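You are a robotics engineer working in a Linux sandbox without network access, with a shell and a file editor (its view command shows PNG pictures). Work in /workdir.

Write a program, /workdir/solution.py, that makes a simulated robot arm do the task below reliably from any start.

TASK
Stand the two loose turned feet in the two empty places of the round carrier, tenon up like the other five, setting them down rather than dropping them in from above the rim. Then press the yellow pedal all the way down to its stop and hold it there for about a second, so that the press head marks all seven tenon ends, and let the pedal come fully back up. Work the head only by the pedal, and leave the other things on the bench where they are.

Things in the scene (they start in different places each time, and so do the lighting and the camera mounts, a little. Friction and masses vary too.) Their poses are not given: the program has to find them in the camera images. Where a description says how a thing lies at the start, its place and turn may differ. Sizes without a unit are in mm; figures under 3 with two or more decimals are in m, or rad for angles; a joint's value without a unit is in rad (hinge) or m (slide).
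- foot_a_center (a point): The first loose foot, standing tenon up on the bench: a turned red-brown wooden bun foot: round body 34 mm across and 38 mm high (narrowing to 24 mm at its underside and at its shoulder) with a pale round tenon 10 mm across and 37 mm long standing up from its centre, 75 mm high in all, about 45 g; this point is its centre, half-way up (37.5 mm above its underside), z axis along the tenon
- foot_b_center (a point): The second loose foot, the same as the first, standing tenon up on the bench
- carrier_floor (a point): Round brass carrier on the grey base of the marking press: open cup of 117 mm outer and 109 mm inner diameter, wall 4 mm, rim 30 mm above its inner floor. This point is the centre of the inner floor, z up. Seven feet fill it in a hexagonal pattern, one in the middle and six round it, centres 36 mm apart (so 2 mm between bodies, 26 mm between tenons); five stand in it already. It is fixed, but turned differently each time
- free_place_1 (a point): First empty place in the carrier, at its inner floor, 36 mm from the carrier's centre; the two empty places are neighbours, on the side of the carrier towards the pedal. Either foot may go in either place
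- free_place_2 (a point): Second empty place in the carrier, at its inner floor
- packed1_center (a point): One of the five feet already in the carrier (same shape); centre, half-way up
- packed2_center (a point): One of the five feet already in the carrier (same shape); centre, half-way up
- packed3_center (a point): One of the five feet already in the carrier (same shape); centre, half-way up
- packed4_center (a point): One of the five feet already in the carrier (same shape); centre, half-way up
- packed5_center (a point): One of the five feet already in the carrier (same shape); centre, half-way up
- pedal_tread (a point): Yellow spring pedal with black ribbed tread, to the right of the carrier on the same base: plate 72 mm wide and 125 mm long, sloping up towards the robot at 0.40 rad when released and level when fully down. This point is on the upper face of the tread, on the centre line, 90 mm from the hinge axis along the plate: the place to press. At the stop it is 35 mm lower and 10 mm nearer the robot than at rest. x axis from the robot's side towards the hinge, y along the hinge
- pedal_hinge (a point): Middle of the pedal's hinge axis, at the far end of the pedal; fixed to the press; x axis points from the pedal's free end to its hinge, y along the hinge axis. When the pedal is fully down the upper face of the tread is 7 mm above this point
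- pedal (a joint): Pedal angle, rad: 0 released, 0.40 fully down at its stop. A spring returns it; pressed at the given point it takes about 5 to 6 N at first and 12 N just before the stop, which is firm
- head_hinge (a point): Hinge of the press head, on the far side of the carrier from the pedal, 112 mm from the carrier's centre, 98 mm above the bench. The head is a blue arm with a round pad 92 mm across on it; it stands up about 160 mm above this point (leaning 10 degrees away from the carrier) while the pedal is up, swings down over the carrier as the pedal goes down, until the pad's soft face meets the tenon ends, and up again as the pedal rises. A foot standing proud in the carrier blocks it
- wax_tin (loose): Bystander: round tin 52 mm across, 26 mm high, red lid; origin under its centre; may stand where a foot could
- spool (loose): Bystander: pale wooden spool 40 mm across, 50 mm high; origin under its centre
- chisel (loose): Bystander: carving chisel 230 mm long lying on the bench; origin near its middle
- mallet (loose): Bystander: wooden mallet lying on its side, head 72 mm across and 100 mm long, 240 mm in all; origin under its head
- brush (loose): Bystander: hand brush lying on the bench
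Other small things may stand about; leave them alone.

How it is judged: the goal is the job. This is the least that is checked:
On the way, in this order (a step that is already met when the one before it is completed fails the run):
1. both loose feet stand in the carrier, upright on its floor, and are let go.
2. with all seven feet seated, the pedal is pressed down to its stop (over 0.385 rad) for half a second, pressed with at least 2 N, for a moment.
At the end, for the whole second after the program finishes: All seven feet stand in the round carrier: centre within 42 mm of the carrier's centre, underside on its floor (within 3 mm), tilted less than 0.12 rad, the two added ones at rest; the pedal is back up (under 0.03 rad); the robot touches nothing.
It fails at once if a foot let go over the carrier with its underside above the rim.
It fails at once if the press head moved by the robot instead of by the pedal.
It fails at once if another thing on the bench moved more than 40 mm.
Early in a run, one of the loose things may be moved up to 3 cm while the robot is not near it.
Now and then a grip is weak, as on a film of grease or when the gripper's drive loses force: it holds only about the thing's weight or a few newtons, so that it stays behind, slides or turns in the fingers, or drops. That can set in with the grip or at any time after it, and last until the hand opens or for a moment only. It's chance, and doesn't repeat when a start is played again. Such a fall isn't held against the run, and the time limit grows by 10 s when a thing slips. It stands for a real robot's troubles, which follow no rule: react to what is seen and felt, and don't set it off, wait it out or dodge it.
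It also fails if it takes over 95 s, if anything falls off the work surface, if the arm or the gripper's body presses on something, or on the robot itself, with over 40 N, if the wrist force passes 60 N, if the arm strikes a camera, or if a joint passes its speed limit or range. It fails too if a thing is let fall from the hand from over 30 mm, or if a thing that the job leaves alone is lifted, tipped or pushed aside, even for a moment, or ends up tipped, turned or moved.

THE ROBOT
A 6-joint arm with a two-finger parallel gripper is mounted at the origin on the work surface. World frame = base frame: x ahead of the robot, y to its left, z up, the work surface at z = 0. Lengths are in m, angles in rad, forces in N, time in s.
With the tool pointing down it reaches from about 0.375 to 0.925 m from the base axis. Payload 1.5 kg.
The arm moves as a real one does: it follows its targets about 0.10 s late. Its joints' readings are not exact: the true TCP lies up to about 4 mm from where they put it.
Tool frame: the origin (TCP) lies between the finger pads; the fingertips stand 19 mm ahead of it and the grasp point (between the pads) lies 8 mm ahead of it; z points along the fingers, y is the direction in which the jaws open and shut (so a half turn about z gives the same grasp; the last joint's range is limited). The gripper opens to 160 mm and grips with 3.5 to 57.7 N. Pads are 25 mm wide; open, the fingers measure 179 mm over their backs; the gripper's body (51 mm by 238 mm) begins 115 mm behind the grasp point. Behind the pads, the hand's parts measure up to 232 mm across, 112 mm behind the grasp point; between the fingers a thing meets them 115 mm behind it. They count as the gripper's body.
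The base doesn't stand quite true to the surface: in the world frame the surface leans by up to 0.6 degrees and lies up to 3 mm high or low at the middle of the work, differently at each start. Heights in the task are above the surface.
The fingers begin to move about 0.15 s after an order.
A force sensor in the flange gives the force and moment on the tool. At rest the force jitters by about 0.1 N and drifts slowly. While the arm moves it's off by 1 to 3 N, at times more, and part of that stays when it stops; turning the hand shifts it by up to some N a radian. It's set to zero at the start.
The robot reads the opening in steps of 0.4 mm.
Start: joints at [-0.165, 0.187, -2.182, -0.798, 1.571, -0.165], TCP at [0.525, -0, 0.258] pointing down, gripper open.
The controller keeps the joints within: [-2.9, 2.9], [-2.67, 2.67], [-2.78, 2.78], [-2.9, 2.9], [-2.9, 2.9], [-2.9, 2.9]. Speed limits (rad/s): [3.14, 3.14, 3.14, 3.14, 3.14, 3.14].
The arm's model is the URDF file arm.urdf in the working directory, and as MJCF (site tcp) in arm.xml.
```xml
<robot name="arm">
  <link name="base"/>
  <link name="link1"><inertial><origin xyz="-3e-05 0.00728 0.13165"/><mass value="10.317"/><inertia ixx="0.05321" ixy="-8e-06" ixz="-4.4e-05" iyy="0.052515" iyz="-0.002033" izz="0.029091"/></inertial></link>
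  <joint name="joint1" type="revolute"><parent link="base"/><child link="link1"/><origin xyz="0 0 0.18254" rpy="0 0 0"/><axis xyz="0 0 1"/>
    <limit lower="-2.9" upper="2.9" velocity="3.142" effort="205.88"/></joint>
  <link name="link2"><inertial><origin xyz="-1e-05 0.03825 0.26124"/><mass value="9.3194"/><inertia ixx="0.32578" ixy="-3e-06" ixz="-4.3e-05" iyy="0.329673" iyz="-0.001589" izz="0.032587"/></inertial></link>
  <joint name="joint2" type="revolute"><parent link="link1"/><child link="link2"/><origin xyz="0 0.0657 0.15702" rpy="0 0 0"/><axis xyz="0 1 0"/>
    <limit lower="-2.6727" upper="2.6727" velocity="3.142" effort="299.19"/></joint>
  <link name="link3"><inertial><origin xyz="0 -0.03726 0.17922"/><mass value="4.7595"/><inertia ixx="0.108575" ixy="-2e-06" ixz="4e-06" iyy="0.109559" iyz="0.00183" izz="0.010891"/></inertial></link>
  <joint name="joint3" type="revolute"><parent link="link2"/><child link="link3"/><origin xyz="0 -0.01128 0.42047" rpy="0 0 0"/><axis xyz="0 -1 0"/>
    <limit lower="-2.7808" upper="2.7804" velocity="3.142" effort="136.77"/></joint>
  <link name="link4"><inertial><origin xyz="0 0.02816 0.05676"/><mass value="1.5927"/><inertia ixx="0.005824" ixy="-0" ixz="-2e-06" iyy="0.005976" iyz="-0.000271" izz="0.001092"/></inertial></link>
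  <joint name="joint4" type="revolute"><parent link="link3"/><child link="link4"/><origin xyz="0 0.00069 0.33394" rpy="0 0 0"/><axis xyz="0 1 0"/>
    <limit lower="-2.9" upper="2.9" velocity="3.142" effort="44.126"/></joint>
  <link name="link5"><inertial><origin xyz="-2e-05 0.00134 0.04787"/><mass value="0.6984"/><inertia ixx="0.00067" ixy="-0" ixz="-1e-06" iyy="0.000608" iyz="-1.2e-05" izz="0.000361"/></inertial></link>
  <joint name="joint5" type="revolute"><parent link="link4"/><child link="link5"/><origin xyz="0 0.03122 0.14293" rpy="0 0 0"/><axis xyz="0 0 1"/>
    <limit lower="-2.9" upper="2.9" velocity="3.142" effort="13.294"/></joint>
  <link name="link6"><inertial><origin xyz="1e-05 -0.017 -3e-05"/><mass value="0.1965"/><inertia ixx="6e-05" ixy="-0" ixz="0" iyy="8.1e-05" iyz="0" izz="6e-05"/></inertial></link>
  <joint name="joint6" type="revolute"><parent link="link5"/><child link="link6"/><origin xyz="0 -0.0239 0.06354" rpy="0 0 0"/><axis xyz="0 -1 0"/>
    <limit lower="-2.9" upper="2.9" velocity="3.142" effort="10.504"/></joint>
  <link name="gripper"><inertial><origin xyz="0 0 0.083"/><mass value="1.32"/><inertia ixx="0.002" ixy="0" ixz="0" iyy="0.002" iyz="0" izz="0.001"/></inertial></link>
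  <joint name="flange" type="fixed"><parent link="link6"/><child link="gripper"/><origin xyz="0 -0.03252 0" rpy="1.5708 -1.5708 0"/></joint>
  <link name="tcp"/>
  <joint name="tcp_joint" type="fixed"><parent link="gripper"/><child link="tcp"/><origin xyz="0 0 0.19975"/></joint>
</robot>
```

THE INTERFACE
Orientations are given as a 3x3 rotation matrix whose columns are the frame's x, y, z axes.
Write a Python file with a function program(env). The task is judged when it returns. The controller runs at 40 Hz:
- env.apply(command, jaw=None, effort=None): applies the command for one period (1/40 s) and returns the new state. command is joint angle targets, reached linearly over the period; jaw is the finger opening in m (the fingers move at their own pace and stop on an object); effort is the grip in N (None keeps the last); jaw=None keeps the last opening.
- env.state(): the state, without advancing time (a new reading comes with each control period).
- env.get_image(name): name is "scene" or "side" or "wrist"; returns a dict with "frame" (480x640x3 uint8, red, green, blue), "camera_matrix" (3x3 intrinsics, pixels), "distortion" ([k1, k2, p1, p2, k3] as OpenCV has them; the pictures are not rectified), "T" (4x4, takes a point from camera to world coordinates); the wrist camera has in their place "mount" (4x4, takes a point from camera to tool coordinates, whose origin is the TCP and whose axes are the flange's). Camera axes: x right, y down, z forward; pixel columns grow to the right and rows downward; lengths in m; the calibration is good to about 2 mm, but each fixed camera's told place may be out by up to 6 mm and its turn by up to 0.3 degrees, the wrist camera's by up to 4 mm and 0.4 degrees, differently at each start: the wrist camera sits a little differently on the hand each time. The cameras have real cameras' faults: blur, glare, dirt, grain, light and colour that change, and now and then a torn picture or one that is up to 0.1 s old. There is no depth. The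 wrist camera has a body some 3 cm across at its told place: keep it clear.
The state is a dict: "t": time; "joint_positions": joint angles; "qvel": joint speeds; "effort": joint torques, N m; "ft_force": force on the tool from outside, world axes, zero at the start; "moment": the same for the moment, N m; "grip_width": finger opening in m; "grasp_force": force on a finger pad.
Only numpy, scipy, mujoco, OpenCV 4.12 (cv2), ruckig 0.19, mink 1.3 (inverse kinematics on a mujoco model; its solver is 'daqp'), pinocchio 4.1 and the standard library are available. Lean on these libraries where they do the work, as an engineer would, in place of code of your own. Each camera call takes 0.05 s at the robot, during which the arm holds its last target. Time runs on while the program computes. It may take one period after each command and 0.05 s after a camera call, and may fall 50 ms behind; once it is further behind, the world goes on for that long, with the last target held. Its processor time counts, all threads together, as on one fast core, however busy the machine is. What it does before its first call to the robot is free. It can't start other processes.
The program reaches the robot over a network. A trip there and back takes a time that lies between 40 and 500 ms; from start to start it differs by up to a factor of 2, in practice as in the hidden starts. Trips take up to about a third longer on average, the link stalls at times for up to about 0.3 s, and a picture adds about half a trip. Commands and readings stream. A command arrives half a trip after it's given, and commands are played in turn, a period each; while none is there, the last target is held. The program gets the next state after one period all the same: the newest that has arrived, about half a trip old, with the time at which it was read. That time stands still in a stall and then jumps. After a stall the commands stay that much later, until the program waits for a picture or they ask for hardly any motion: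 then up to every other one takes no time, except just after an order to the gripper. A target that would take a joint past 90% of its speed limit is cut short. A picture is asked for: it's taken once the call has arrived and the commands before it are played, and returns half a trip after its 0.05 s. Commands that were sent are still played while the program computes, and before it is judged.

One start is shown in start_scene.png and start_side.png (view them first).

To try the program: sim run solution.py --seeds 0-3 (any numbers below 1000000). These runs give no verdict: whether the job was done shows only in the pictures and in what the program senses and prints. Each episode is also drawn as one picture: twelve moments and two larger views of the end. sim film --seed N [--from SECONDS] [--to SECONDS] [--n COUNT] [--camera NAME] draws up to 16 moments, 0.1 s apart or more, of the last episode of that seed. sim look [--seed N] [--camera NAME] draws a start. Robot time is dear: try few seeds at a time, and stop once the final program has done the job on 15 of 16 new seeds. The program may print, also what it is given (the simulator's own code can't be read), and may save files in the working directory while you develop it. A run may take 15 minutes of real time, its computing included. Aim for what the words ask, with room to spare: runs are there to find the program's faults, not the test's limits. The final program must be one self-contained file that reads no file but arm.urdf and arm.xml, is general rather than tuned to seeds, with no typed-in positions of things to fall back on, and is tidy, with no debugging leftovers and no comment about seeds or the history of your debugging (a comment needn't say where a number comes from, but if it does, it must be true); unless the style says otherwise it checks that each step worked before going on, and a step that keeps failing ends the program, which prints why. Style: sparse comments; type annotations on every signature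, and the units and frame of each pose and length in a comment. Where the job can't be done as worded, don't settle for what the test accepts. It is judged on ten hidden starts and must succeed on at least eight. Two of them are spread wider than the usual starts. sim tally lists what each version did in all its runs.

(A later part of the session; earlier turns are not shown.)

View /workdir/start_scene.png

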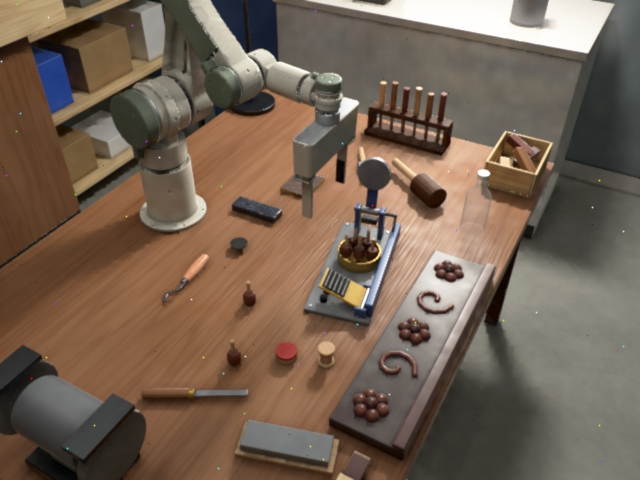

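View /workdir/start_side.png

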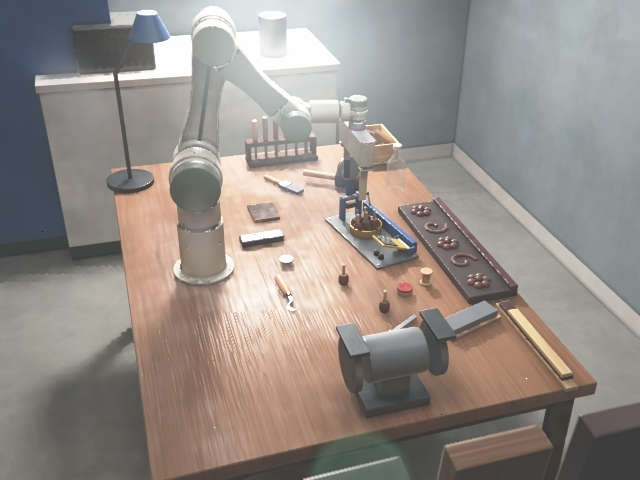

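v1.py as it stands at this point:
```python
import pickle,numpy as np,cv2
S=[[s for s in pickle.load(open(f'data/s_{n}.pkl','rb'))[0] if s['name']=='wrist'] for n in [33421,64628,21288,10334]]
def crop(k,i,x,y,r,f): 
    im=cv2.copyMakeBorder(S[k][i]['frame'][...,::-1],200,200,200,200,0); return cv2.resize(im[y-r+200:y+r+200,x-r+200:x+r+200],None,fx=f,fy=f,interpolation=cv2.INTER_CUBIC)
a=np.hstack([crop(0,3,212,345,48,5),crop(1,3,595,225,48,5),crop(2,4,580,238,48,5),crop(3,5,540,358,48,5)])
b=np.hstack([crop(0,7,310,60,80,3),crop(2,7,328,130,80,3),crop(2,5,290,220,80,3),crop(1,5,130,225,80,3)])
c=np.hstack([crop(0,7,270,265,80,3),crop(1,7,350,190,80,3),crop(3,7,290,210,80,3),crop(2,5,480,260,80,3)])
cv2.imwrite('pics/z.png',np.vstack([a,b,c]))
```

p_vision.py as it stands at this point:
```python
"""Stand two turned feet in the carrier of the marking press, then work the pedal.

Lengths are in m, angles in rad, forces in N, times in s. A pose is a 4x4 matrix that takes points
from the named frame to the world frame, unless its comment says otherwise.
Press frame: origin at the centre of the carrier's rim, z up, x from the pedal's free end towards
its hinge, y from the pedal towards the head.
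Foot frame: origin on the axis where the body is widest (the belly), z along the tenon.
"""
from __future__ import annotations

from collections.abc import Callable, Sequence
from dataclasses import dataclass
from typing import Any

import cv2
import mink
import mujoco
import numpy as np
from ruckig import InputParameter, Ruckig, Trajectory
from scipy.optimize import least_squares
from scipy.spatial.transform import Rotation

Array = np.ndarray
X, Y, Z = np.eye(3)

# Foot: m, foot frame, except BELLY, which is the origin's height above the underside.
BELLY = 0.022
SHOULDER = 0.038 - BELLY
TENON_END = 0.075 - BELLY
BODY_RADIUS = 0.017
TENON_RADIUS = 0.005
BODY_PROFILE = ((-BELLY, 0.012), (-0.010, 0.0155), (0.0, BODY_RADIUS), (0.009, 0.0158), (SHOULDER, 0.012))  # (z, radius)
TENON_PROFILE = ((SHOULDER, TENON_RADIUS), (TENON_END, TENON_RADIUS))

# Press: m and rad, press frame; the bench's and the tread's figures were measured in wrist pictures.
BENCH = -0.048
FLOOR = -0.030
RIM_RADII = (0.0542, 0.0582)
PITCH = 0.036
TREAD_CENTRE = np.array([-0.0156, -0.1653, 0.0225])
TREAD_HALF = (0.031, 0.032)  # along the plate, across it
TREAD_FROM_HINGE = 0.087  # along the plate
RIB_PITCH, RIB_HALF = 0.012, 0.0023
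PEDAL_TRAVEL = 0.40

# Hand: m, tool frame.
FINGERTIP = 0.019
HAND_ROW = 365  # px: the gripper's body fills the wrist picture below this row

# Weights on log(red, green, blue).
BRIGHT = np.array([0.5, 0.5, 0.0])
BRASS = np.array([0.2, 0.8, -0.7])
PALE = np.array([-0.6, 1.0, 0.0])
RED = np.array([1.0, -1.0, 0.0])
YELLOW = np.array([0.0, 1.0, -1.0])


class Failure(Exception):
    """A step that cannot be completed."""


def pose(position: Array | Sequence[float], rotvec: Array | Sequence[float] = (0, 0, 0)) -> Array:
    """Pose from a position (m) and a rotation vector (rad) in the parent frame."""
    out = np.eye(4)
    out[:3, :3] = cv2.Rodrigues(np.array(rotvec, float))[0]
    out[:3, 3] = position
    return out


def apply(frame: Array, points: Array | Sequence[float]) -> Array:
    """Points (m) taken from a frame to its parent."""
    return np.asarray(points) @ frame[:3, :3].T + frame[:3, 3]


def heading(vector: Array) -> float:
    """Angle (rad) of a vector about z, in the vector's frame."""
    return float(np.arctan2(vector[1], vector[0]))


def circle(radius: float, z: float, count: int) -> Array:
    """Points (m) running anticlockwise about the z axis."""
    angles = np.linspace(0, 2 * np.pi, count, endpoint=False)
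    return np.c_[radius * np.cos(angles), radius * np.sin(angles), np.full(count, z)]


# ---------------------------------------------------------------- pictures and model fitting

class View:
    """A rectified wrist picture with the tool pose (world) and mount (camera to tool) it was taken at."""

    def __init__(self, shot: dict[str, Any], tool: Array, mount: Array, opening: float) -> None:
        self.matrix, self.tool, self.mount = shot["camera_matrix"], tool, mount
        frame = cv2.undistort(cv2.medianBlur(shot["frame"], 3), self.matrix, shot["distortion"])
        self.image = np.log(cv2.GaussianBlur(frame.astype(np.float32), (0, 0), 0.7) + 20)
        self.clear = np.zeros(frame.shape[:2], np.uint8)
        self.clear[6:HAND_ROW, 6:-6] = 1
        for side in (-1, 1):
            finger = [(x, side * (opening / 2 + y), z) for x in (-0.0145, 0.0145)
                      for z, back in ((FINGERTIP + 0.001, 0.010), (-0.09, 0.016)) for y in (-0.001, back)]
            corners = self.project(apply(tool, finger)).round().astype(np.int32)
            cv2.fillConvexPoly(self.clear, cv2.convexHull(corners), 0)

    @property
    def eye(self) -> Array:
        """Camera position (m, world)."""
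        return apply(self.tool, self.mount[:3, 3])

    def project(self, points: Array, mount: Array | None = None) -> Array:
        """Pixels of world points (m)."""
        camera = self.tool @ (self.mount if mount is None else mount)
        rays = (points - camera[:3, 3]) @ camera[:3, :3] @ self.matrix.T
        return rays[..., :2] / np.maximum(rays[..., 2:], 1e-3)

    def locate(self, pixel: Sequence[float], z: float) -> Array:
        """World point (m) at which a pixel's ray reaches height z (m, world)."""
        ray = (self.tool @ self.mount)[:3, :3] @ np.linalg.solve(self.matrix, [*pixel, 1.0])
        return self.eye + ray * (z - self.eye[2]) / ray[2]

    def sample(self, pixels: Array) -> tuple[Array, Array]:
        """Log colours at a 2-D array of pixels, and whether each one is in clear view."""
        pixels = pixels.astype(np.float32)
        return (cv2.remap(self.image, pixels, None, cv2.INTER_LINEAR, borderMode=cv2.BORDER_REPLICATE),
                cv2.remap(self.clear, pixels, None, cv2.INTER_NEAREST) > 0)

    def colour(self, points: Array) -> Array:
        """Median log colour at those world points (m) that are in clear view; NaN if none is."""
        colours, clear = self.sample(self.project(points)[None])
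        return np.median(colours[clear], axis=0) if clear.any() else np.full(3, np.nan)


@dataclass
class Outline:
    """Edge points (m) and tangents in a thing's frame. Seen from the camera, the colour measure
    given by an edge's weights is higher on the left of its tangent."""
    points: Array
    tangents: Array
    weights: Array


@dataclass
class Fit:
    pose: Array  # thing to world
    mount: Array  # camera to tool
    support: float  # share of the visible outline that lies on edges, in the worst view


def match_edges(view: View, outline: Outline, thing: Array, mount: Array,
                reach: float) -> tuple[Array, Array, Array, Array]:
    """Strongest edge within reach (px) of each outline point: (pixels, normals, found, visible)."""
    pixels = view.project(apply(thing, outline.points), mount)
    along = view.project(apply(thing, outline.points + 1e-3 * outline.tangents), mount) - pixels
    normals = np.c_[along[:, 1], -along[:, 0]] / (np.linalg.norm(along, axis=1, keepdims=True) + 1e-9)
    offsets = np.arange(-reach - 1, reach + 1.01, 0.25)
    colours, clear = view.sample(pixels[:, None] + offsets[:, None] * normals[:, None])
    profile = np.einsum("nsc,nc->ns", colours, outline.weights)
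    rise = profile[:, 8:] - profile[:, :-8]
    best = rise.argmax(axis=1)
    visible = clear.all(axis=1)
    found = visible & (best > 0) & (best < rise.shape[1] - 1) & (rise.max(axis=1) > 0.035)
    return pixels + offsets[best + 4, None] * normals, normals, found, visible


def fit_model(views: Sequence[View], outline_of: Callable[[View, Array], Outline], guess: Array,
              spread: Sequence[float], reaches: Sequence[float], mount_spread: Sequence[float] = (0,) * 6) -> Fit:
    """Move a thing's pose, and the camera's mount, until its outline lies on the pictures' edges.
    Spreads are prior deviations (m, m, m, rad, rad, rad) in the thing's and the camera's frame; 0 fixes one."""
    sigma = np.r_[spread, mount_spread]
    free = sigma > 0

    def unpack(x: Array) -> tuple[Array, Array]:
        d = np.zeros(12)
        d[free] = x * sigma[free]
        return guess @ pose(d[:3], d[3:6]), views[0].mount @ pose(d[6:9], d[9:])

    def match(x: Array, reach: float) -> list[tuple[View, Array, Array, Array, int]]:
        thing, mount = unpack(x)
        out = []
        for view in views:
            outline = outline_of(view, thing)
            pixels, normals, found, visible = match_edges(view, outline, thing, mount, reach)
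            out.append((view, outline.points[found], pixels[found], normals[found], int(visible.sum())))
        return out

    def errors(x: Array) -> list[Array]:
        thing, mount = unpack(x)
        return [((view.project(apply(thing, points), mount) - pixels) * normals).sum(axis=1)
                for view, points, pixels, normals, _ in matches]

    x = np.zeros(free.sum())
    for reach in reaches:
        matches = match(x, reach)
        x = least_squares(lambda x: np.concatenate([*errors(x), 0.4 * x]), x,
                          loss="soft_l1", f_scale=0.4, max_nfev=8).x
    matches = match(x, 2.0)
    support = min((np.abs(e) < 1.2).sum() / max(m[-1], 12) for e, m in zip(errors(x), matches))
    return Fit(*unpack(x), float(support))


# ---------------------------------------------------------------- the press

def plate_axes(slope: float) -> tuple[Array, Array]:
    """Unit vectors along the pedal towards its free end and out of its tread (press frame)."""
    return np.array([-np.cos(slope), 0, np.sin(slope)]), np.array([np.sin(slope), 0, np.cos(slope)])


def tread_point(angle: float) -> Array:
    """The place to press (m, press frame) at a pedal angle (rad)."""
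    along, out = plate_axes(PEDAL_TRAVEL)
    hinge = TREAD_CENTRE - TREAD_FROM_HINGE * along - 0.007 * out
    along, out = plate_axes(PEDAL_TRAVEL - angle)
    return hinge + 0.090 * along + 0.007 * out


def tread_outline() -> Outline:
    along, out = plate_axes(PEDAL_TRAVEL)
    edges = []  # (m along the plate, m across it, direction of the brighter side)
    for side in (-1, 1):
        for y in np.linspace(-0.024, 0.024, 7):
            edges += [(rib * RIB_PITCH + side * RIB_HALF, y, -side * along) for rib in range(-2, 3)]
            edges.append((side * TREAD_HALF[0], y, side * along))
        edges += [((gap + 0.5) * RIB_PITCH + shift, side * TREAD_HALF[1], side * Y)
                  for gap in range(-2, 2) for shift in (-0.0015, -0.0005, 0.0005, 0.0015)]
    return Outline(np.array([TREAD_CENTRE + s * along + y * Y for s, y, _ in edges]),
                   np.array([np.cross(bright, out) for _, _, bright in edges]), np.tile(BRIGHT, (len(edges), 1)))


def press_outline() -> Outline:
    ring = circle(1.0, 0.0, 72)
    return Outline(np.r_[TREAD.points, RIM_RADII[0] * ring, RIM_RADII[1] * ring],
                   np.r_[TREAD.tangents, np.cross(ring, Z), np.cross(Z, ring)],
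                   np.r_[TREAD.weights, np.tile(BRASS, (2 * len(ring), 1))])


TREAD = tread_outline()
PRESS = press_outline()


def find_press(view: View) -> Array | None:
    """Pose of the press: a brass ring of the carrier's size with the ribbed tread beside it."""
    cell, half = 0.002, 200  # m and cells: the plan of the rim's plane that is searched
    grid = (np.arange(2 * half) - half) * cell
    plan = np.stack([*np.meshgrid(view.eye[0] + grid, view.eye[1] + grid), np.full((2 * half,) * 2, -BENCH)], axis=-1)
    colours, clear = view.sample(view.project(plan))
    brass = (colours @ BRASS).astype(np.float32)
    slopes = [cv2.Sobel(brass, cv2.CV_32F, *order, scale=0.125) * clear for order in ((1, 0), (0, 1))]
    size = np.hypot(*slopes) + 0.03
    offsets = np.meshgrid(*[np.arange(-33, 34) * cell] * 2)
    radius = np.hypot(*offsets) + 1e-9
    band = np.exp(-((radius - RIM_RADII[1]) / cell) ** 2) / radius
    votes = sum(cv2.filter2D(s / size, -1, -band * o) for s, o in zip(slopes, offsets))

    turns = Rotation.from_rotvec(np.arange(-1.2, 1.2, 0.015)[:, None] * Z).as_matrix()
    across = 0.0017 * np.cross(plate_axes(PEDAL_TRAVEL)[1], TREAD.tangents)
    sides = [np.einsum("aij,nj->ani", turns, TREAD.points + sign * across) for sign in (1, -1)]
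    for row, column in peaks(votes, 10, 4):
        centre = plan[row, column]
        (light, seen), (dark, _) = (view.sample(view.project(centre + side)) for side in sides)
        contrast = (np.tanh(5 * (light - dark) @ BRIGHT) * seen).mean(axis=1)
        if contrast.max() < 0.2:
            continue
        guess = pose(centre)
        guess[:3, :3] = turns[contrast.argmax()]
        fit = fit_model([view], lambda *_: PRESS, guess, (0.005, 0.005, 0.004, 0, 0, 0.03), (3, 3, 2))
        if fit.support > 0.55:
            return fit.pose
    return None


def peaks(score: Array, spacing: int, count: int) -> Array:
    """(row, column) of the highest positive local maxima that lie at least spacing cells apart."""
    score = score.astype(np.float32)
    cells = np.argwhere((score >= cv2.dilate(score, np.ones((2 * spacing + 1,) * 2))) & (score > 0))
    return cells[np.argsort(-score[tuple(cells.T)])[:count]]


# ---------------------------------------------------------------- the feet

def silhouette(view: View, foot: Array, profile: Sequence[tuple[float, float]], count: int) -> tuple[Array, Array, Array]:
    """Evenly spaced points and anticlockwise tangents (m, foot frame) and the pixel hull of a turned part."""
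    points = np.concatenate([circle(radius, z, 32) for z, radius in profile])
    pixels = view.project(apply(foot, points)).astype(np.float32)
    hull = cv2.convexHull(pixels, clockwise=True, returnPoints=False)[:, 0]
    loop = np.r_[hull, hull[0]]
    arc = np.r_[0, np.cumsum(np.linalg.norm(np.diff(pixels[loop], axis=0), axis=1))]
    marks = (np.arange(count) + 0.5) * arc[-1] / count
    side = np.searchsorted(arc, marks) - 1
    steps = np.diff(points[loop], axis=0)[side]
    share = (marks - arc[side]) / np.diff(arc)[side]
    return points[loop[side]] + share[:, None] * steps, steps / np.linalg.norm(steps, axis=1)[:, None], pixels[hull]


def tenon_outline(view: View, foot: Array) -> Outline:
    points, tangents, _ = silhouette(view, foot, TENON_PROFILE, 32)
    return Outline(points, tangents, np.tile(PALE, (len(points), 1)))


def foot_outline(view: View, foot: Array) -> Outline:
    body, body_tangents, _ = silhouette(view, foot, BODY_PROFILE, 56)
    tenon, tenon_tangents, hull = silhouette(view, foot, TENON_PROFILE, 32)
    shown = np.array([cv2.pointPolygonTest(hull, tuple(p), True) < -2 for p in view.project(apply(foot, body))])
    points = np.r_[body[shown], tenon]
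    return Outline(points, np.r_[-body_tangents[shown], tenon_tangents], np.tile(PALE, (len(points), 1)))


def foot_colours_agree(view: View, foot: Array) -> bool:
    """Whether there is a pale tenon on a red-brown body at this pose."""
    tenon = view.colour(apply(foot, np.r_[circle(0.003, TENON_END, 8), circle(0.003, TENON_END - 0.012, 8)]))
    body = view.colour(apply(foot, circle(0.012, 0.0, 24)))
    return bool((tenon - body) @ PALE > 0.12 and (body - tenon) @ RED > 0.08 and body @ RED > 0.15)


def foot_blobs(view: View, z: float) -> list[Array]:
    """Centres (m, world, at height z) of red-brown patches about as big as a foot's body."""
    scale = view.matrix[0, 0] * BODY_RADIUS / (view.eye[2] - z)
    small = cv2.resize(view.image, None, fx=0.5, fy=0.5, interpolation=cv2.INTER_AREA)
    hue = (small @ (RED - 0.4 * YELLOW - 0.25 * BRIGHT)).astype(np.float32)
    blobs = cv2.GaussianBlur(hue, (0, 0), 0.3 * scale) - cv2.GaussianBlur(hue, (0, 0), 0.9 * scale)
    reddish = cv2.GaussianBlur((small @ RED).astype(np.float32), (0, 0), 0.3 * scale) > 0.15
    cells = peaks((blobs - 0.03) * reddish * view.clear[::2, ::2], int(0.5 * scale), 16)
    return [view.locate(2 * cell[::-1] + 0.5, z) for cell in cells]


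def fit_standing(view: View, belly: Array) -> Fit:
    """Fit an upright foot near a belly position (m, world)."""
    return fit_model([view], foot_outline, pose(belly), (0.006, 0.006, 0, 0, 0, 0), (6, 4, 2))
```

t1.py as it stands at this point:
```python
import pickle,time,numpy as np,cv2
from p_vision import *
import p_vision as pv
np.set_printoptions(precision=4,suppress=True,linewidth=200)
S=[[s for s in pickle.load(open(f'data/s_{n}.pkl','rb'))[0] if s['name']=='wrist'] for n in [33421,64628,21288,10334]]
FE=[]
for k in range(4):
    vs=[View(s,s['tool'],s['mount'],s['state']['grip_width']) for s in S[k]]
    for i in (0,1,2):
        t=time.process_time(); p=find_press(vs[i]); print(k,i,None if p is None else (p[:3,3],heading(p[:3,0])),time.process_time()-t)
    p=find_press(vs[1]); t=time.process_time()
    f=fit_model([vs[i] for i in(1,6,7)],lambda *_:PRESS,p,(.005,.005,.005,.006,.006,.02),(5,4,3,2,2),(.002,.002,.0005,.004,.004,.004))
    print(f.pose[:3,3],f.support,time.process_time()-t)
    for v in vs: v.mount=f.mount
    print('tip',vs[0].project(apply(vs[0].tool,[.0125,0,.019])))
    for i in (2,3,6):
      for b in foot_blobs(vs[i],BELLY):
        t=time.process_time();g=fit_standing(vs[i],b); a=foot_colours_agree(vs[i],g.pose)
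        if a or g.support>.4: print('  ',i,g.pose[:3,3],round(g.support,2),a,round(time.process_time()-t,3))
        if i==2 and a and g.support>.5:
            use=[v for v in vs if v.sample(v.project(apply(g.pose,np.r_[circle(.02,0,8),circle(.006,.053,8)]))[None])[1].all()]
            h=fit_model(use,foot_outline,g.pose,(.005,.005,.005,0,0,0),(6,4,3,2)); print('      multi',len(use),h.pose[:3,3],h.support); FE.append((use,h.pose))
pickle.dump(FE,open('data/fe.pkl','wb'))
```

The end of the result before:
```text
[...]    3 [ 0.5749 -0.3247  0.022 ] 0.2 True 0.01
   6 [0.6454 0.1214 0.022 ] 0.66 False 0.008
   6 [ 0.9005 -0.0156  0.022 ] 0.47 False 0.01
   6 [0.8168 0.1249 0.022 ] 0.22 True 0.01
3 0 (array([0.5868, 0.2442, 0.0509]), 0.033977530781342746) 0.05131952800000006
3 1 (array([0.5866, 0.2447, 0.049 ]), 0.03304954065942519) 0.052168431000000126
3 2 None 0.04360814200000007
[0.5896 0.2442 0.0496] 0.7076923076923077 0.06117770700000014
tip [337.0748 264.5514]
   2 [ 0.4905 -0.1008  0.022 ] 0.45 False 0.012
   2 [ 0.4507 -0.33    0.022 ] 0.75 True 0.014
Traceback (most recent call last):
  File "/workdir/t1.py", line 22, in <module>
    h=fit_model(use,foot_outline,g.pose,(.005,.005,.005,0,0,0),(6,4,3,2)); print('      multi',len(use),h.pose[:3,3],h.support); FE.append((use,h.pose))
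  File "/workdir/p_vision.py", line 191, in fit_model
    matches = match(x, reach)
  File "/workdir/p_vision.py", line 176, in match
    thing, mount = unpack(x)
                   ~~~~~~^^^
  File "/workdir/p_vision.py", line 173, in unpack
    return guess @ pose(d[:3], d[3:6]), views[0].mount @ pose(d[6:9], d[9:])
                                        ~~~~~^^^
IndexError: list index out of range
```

```bash
cd /workdir; cat > t2.py <<'E'
import pickle,time,numpy as np,cv2
from p_vision import *
S=[[s for s in pickle.load(open(f'data/s_{n}.pkl','rb'))[0] if s['name']=='wrist'] for n in [33421,64628,21288,10334]]
rows=[]
for k in range(4):
    s=S[k][2]; v=View(s,s['tool'],s['mount'],0)
    im=(np.exp(v.image)-20)[...,::-1].astype(np.uint8).copy(); im[v.clear==0]//=2
    for j,b in enumerate(foot_blobs(v,BELLY)): 
        c=tuple(v.project(b).round().astype(int)); cv2.circle(im,c,2,(0,255,0),-1); cv2.putText(im,str(j),c,0,.5,(255,255,0))
    r=[im]
    for w in (RED-.4*YELLOW-.25*BRIGHT,PALE):
        h=v.image@w; r.append(cv2.cvtColor(np.clip(128+(h-np.median(h))*300,0,255).astype(np.uint8),cv2.COLOR_GRAY2BGR))
    rows.append(np.hstack(r)[:400])
cv2.imwrite('pics/z.png',np.vstack(rows))
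E
python3 t2.py
```

View /workdir/pics/z.png

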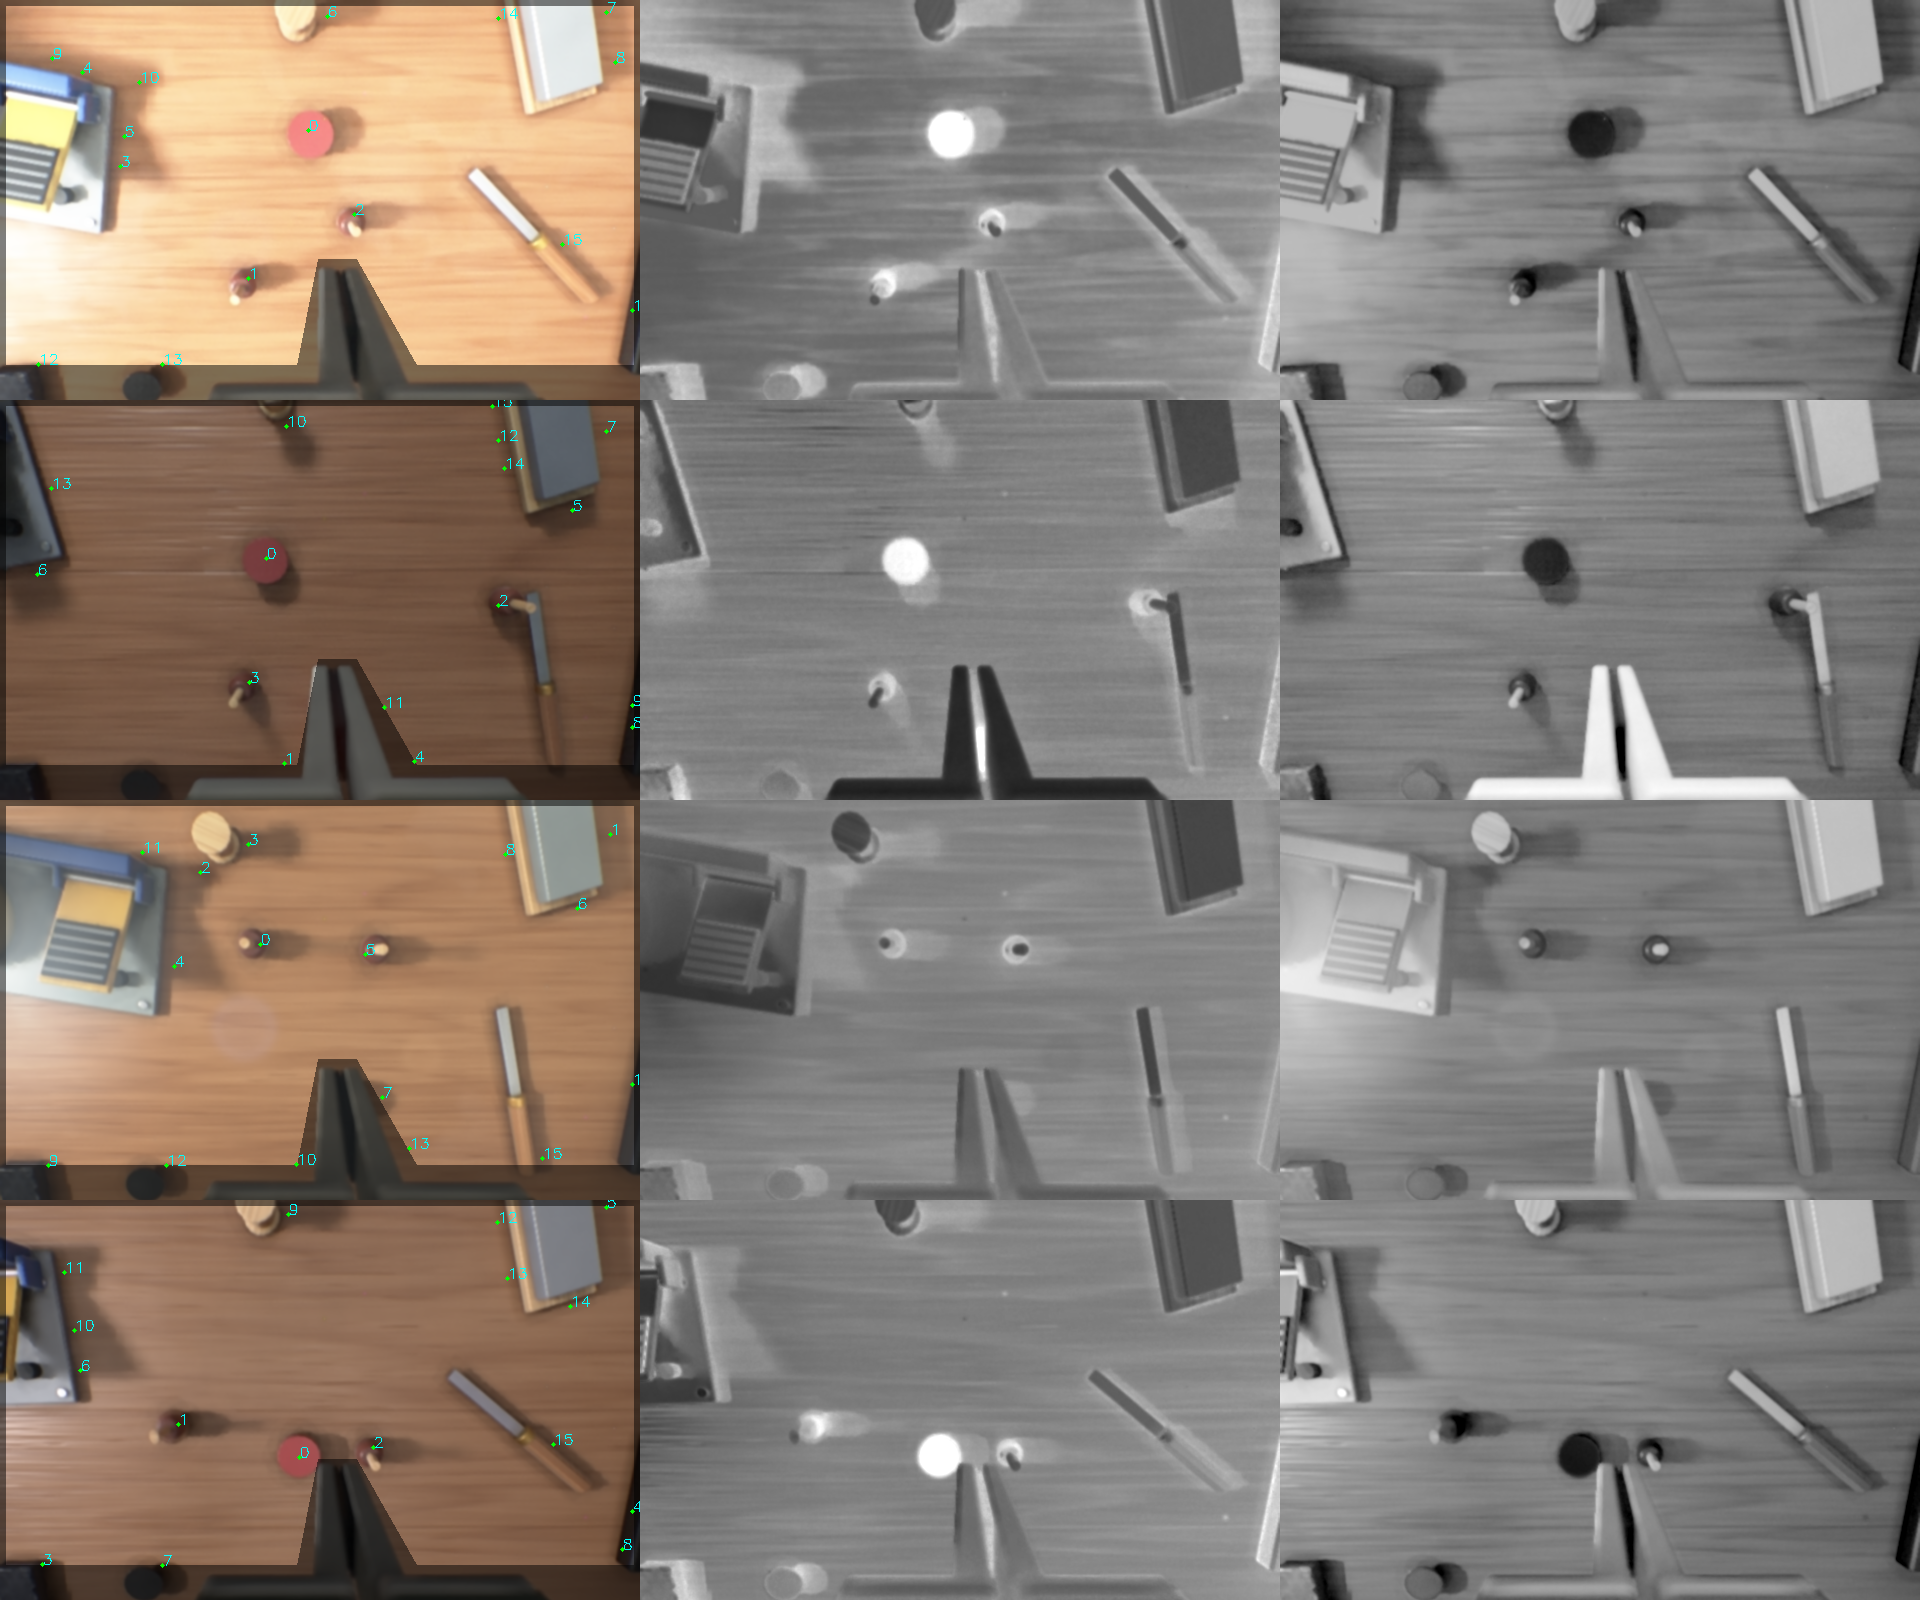

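```bash
cd /workdir; python3 - <<'E'
s=open('p_vision.py').read()
s=s.replace("PALE = np.array([-0.6, 1.0, 0.0])","PALE = np.array([-0.7, 1.4, -0.4])")
s=s.replace('''def match_edges(view''','''def project_outline(view: View, outline: Outline, thing: Array, mount: Array) -> tuple[Array, Array]:
    """Pixels of an outline, and unit normals pointing to each edge's higher side."""
    pixels = view.project(apply(thing, outline.points), mount)
    along = view.project(apply(thing, outline.points + 1e-3 * outline.tangents), mount) - pixels
    return pixels, np.c_[along[:, 1], -along[:, 0]] / (np.linalg.norm(along, axis=1, keepdims=True) + 1e-9)


def slide_onto(view: View, outline: Outline, thing: Array, reach: float) -> tuple[Array, float]:
    """Best pose within a level shift of reach (m), by trying them all, and its edge contrast (0 to 1)."""
    pixels, normals = project_outline(view, outline, thing, view.mount)
    span = int(reach * view.matrix[0, 0] / np.linalg.norm(view.eye - thing[:3, 3]) / 1.5) + 1
    shifts = 1.5 * np.mgrid[-span:span + 1, -span:span + 1].reshape(2, -1).T
    (high, seen), (low, also_seen) = (view.sample(shifts[:, None] + pixels + sign * normals) for sign in (1.5, -1.5))
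    seen &= also_seen
    contrast = np.tanh(8 * np.einsum("snc,nc->sn", high - low, outline.weights)) * seen
    contrast = contrast.sum(axis=1) / np.maximum(seen.sum(axis=1), 0.6 * len(pixels))
    moved = thing.copy()
    moved[:3, 3] = view.locate(view.project(thing[:3, 3]) + shifts[contrast.argmax()], thing[2, 3])
    return moved, float(contrast.max())


def match_edges(view''')
s=s.replace('''    pixels = view.project(apply(thing, outline.points), mount)
    along = view.project(apply(thing, outline.points + 1e-3 * outline.tangents), mount) - pixels
    normals = np.c_[along[:, 1], -along[:, 0]] / (np.linalg.norm(along, axis=1, keepdims=True) + 1e-9)
    offsets''','''    pixels, normals = project_outline(view, outline, thing, mount)
    offsets''')
s=s.replace('''spread: Sequence[float], reaches: Sequence[float], mount_spread: Sequence[float] = (0,) * 6) -> Fit:''','''spread: Sequence[float], slide: float = 0.0, mount_spread: Sequence[float] = (0,) * 6) -> Fit:''')
s=s.replace('''frame; 0 fixes one."""''','''frame; 0 fixes one.
    In each view the thing is first sought within slide (m) of the guess."""''')
s=s.replace('''    def match(x: Array, reach: float) -> list[tuple[View, Array, Array, Array, int]]:
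        thing, mount = unpack(x)
        out = []
        for view in views:
            outline = outline_of(view, thing)
            pixels, normals, found, visible = match_edges(view, outline, thing, mount, reach)
            out.append((view, outline.points[found], pixels[found], normals[found], int(visible.sum())))
        return out
''','''    def match(view: View, thing: Array, mount: Array, reach: float) -> tuple[View, Array, Array, Array, int]:
        outline = outline_of(view, thing)
        pixels, normals, found, visible = match_edges(view, outline, thing, mount, reach)
        return view, outline.points[found], pixels[found], normals[found], int(visible.sum())
''')
s=s.replace('''    for reach in reaches:
        matches = match(x, reach)
        x = least_squares(lambda x: np.concatenate([*errors(x), 0.4 * x]), x,
                          loss="soft_l1", f_scale=0.4, max_nfev=8).x
    matches = match(x, 2.0)
''','''    starts = [slide_onto(view, outline_of(view, guess), guess, slide)[0] if slide else guess for view in views]
    matches = [match(view, start, view.mount, 3.5) for view, start in zip(views, starts)]
    for reach in (3.0, 2.0, 2.0):
        x = least_squares(lambda x: np.concatenate([*errors(x), 0.4 * x]), x,
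                          loss="soft_l1", f_scale=0.4, max_nfev=12).x
        matches = [match(view, *unpack(x), reach) for view in views]
''')
s=s.replace("(0.005, 0.005, 0.004, 0, 0, 0.03), (3, 3, 2))","(0.005, 0.005, 0.004, 0, 0, 0.03))")
s=s.replace("(0.006, 0.006, 0, 0, 0, 0), (6, 4, 2))","(0.02, 0.02, 0.004, 0, 0, 0), 0.018)")
s=s.replace("hue = (small @ (RED - 0.4 * YELLOW - 0.25 * BRIGHT)).astype(np.float32)","hue = -(small @ PALE).astype(np.float32)")
s=s.replace("(blobs - 0.03)","(blobs - 0.02)")
open('p_vision.py','w').write(s)
s=open('t1.py').read()
s=s.replace("(5,4,3,2,2)","0.014").replace("(6,4,3,2)","0.008").replace("            h=fit","            if not use: continue\n            h=fit").replace("if a or g.support>.4","if g.support>.4")
open('t1.py','w').write(s)
E
OMP_NUM_THREADS=1 python3 t1.py
cat > t3.py <<'E'
import pickle,numpy as np,cv2
from p_vision import *
FE=pickle.load(open('data/fe.pkl','rb')); T=[]
for use,p in FE:
  for v in use:
    f=fit_model([v],foot_outline,p,(.003,.003,0,0,0,0)).pose
    c=v.project(apply(f,[0,0,.015])).round().astype(int); im=cv2.copyMakeBorder((np.exp(v.image)-20)[...,::-1].astype(np.uint8),50,50,50,50,0)
    im=cv2.resize(im[c[1]+10:c[1]+90,c[0]+10:c[0]+90],None,fx=4,fy=4,interpolation=cv2.INTER_CUBIC)
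    for u in v.project(apply(f,foot_outline(v,f).points)): cv2.circle(im,tuple(((u-c+40.5)*4-.5).round().astype(int)),1,(0,255,0),-1)
    T.append(im)
T+=[T[0]*0]*(-len(T)%6); cv2.imwrite('pics/z.png',np.vstack([np.hstack(T[i:i+6]) for i in range(0,len(T),6)]))
E
python3 t3.py
```

View /workdir/pics/z.png

```text
0 0 (array([0.5995, 0.1942, 0.052 ]), -0.19622016946683055) 0.06641710999999995
0 1 (array([0.599 , 0.1941, 0.05  ]), -0.1943327717702421) 0.048909765999999966
0 2 None 0.046799884999999986
[0.6009 0.193  0.0512] 0.6923076923076923 0.08132319099999996
tip [341.0622 269.3669]
   2 [ 0.4122 -0.1786  0.0184] 0.58 True 0.015
      multi 2 [ 0.4153 -0.1801  0.0259] 0.2125
   2 [ 0.4881 -0.3119  0.0116] 0.81 True 0.017
      multi 1 [ 0.4878 -0.3121  0.0098] 0.7901234567901234
   3 [ 0.4092 -0.1765  0.0128] 0.57 False 0.015
   3 [ 0.4881 -0.3112  0.0157] 0.67 True 0.017
   6 [0.5647 0.1833 0.0238] 0.68 False 0.016
   6 [ 0.9006 -0.0129  0.0227] 0.5 False 0.018
1 0 (array([0.6088, 0.2639, 0.047 ]), 0.18321629822071353) 0.04996782799999999
1 1 (array([0.6089, 0.2636, 0.0479]), 0.1824566639367444) 0.047726546000000036
1 2 None 0.041602681000000086
[0.6124 0.261  0.0454] 0.7807692307692308 0.06623492200000003
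tip [332.2058 269.545 ]
   2 [ 0.5122 -0.4988  0.0098] 0.72 True 0.016
      multi 1 [ 0.512  -0.4992  0.0088] 0.7
   2 [ 0.4084 -0.177   0.017 ] 0.95 True 0.014
      multi 2 [ 0.41   -0.1781  0.0238] 0.6666666666666666
   2 [ 0.3465 -0.687   0.0228] 0.43 False 0.015
   3 [ 0.4054 -0.1755  0.0124] 0.89 True 0.016
   3 [ 0.5123 -0.5018  0.0116] 0.67 True 0.016
2 0 (array([0.612 , 0.1352, 0.0475]), -0.16416661128688756) 0.047986187000000236
2 1 (array([0.6116, 0.1351, 0.0464]), -0.16419846242359945) 0.0462988649999998
2 2 None 0.0379958079999998
[0.6148 0.136  0.0475] 0.7207207207207207 0.06773204500000007
tip [340.2855 268.4007]
   2 [ 0.5826 -0.1909  0.0045] 0.81 True 0.014
      multi 5 [ 0.5816 -0.1936  0.0215] 0.5375
   2 [ 0.5764 -0.3364  0.0084] 0.75 True 0.016
      multi 2 [ 0.5762 -0.3361  0.011 ] 0.691358024691358
   2 [0.2892 0.0966 0.0228] 0.75 False 0.014
   3 [ 0.5818 -0.1914  0.0139] 0.61 False 0.017
   3 [ 0.5759 -0.3359  0.0131] 0.7 True 0.019
   6 [0.6486 0.155  0.04  ] 0.45 False 0.018
   6 [0.6452 0.1198 0.0287] 0.69 False 0.019
   6 [ 0.5693 -0.0965  0.0223] 0.42 False 0.018
3 0 (array([0.5868, 0.2442, 0.0509]), 0.03412212506198102) 0.06973125300000005
3 1 (array([0.5865, 0.2447, 0.0492]), 0.0332841506016009) 0.057253313999999556
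3 2 None 0.04709767599999992
[0.5895 0.2442 0.0494] 0.7 0.06109780800000042
tip [337.1592 264.6225]
   2 [ 0.4813 -0.0832 -0.0006] 0.45 True 0.015
   2 [0.2915 0.1012 0.0227] 0.75 False 0.019
   2 [ 0.4496 -0.3303  0.02  ] 0.86 True 0.019
   3 [ 0.4844 -0.0923  0.0163] 0.62 True 0.016
   3 [ 0.4504 -0.3305  0.0222] 0.67 True 0.018
```

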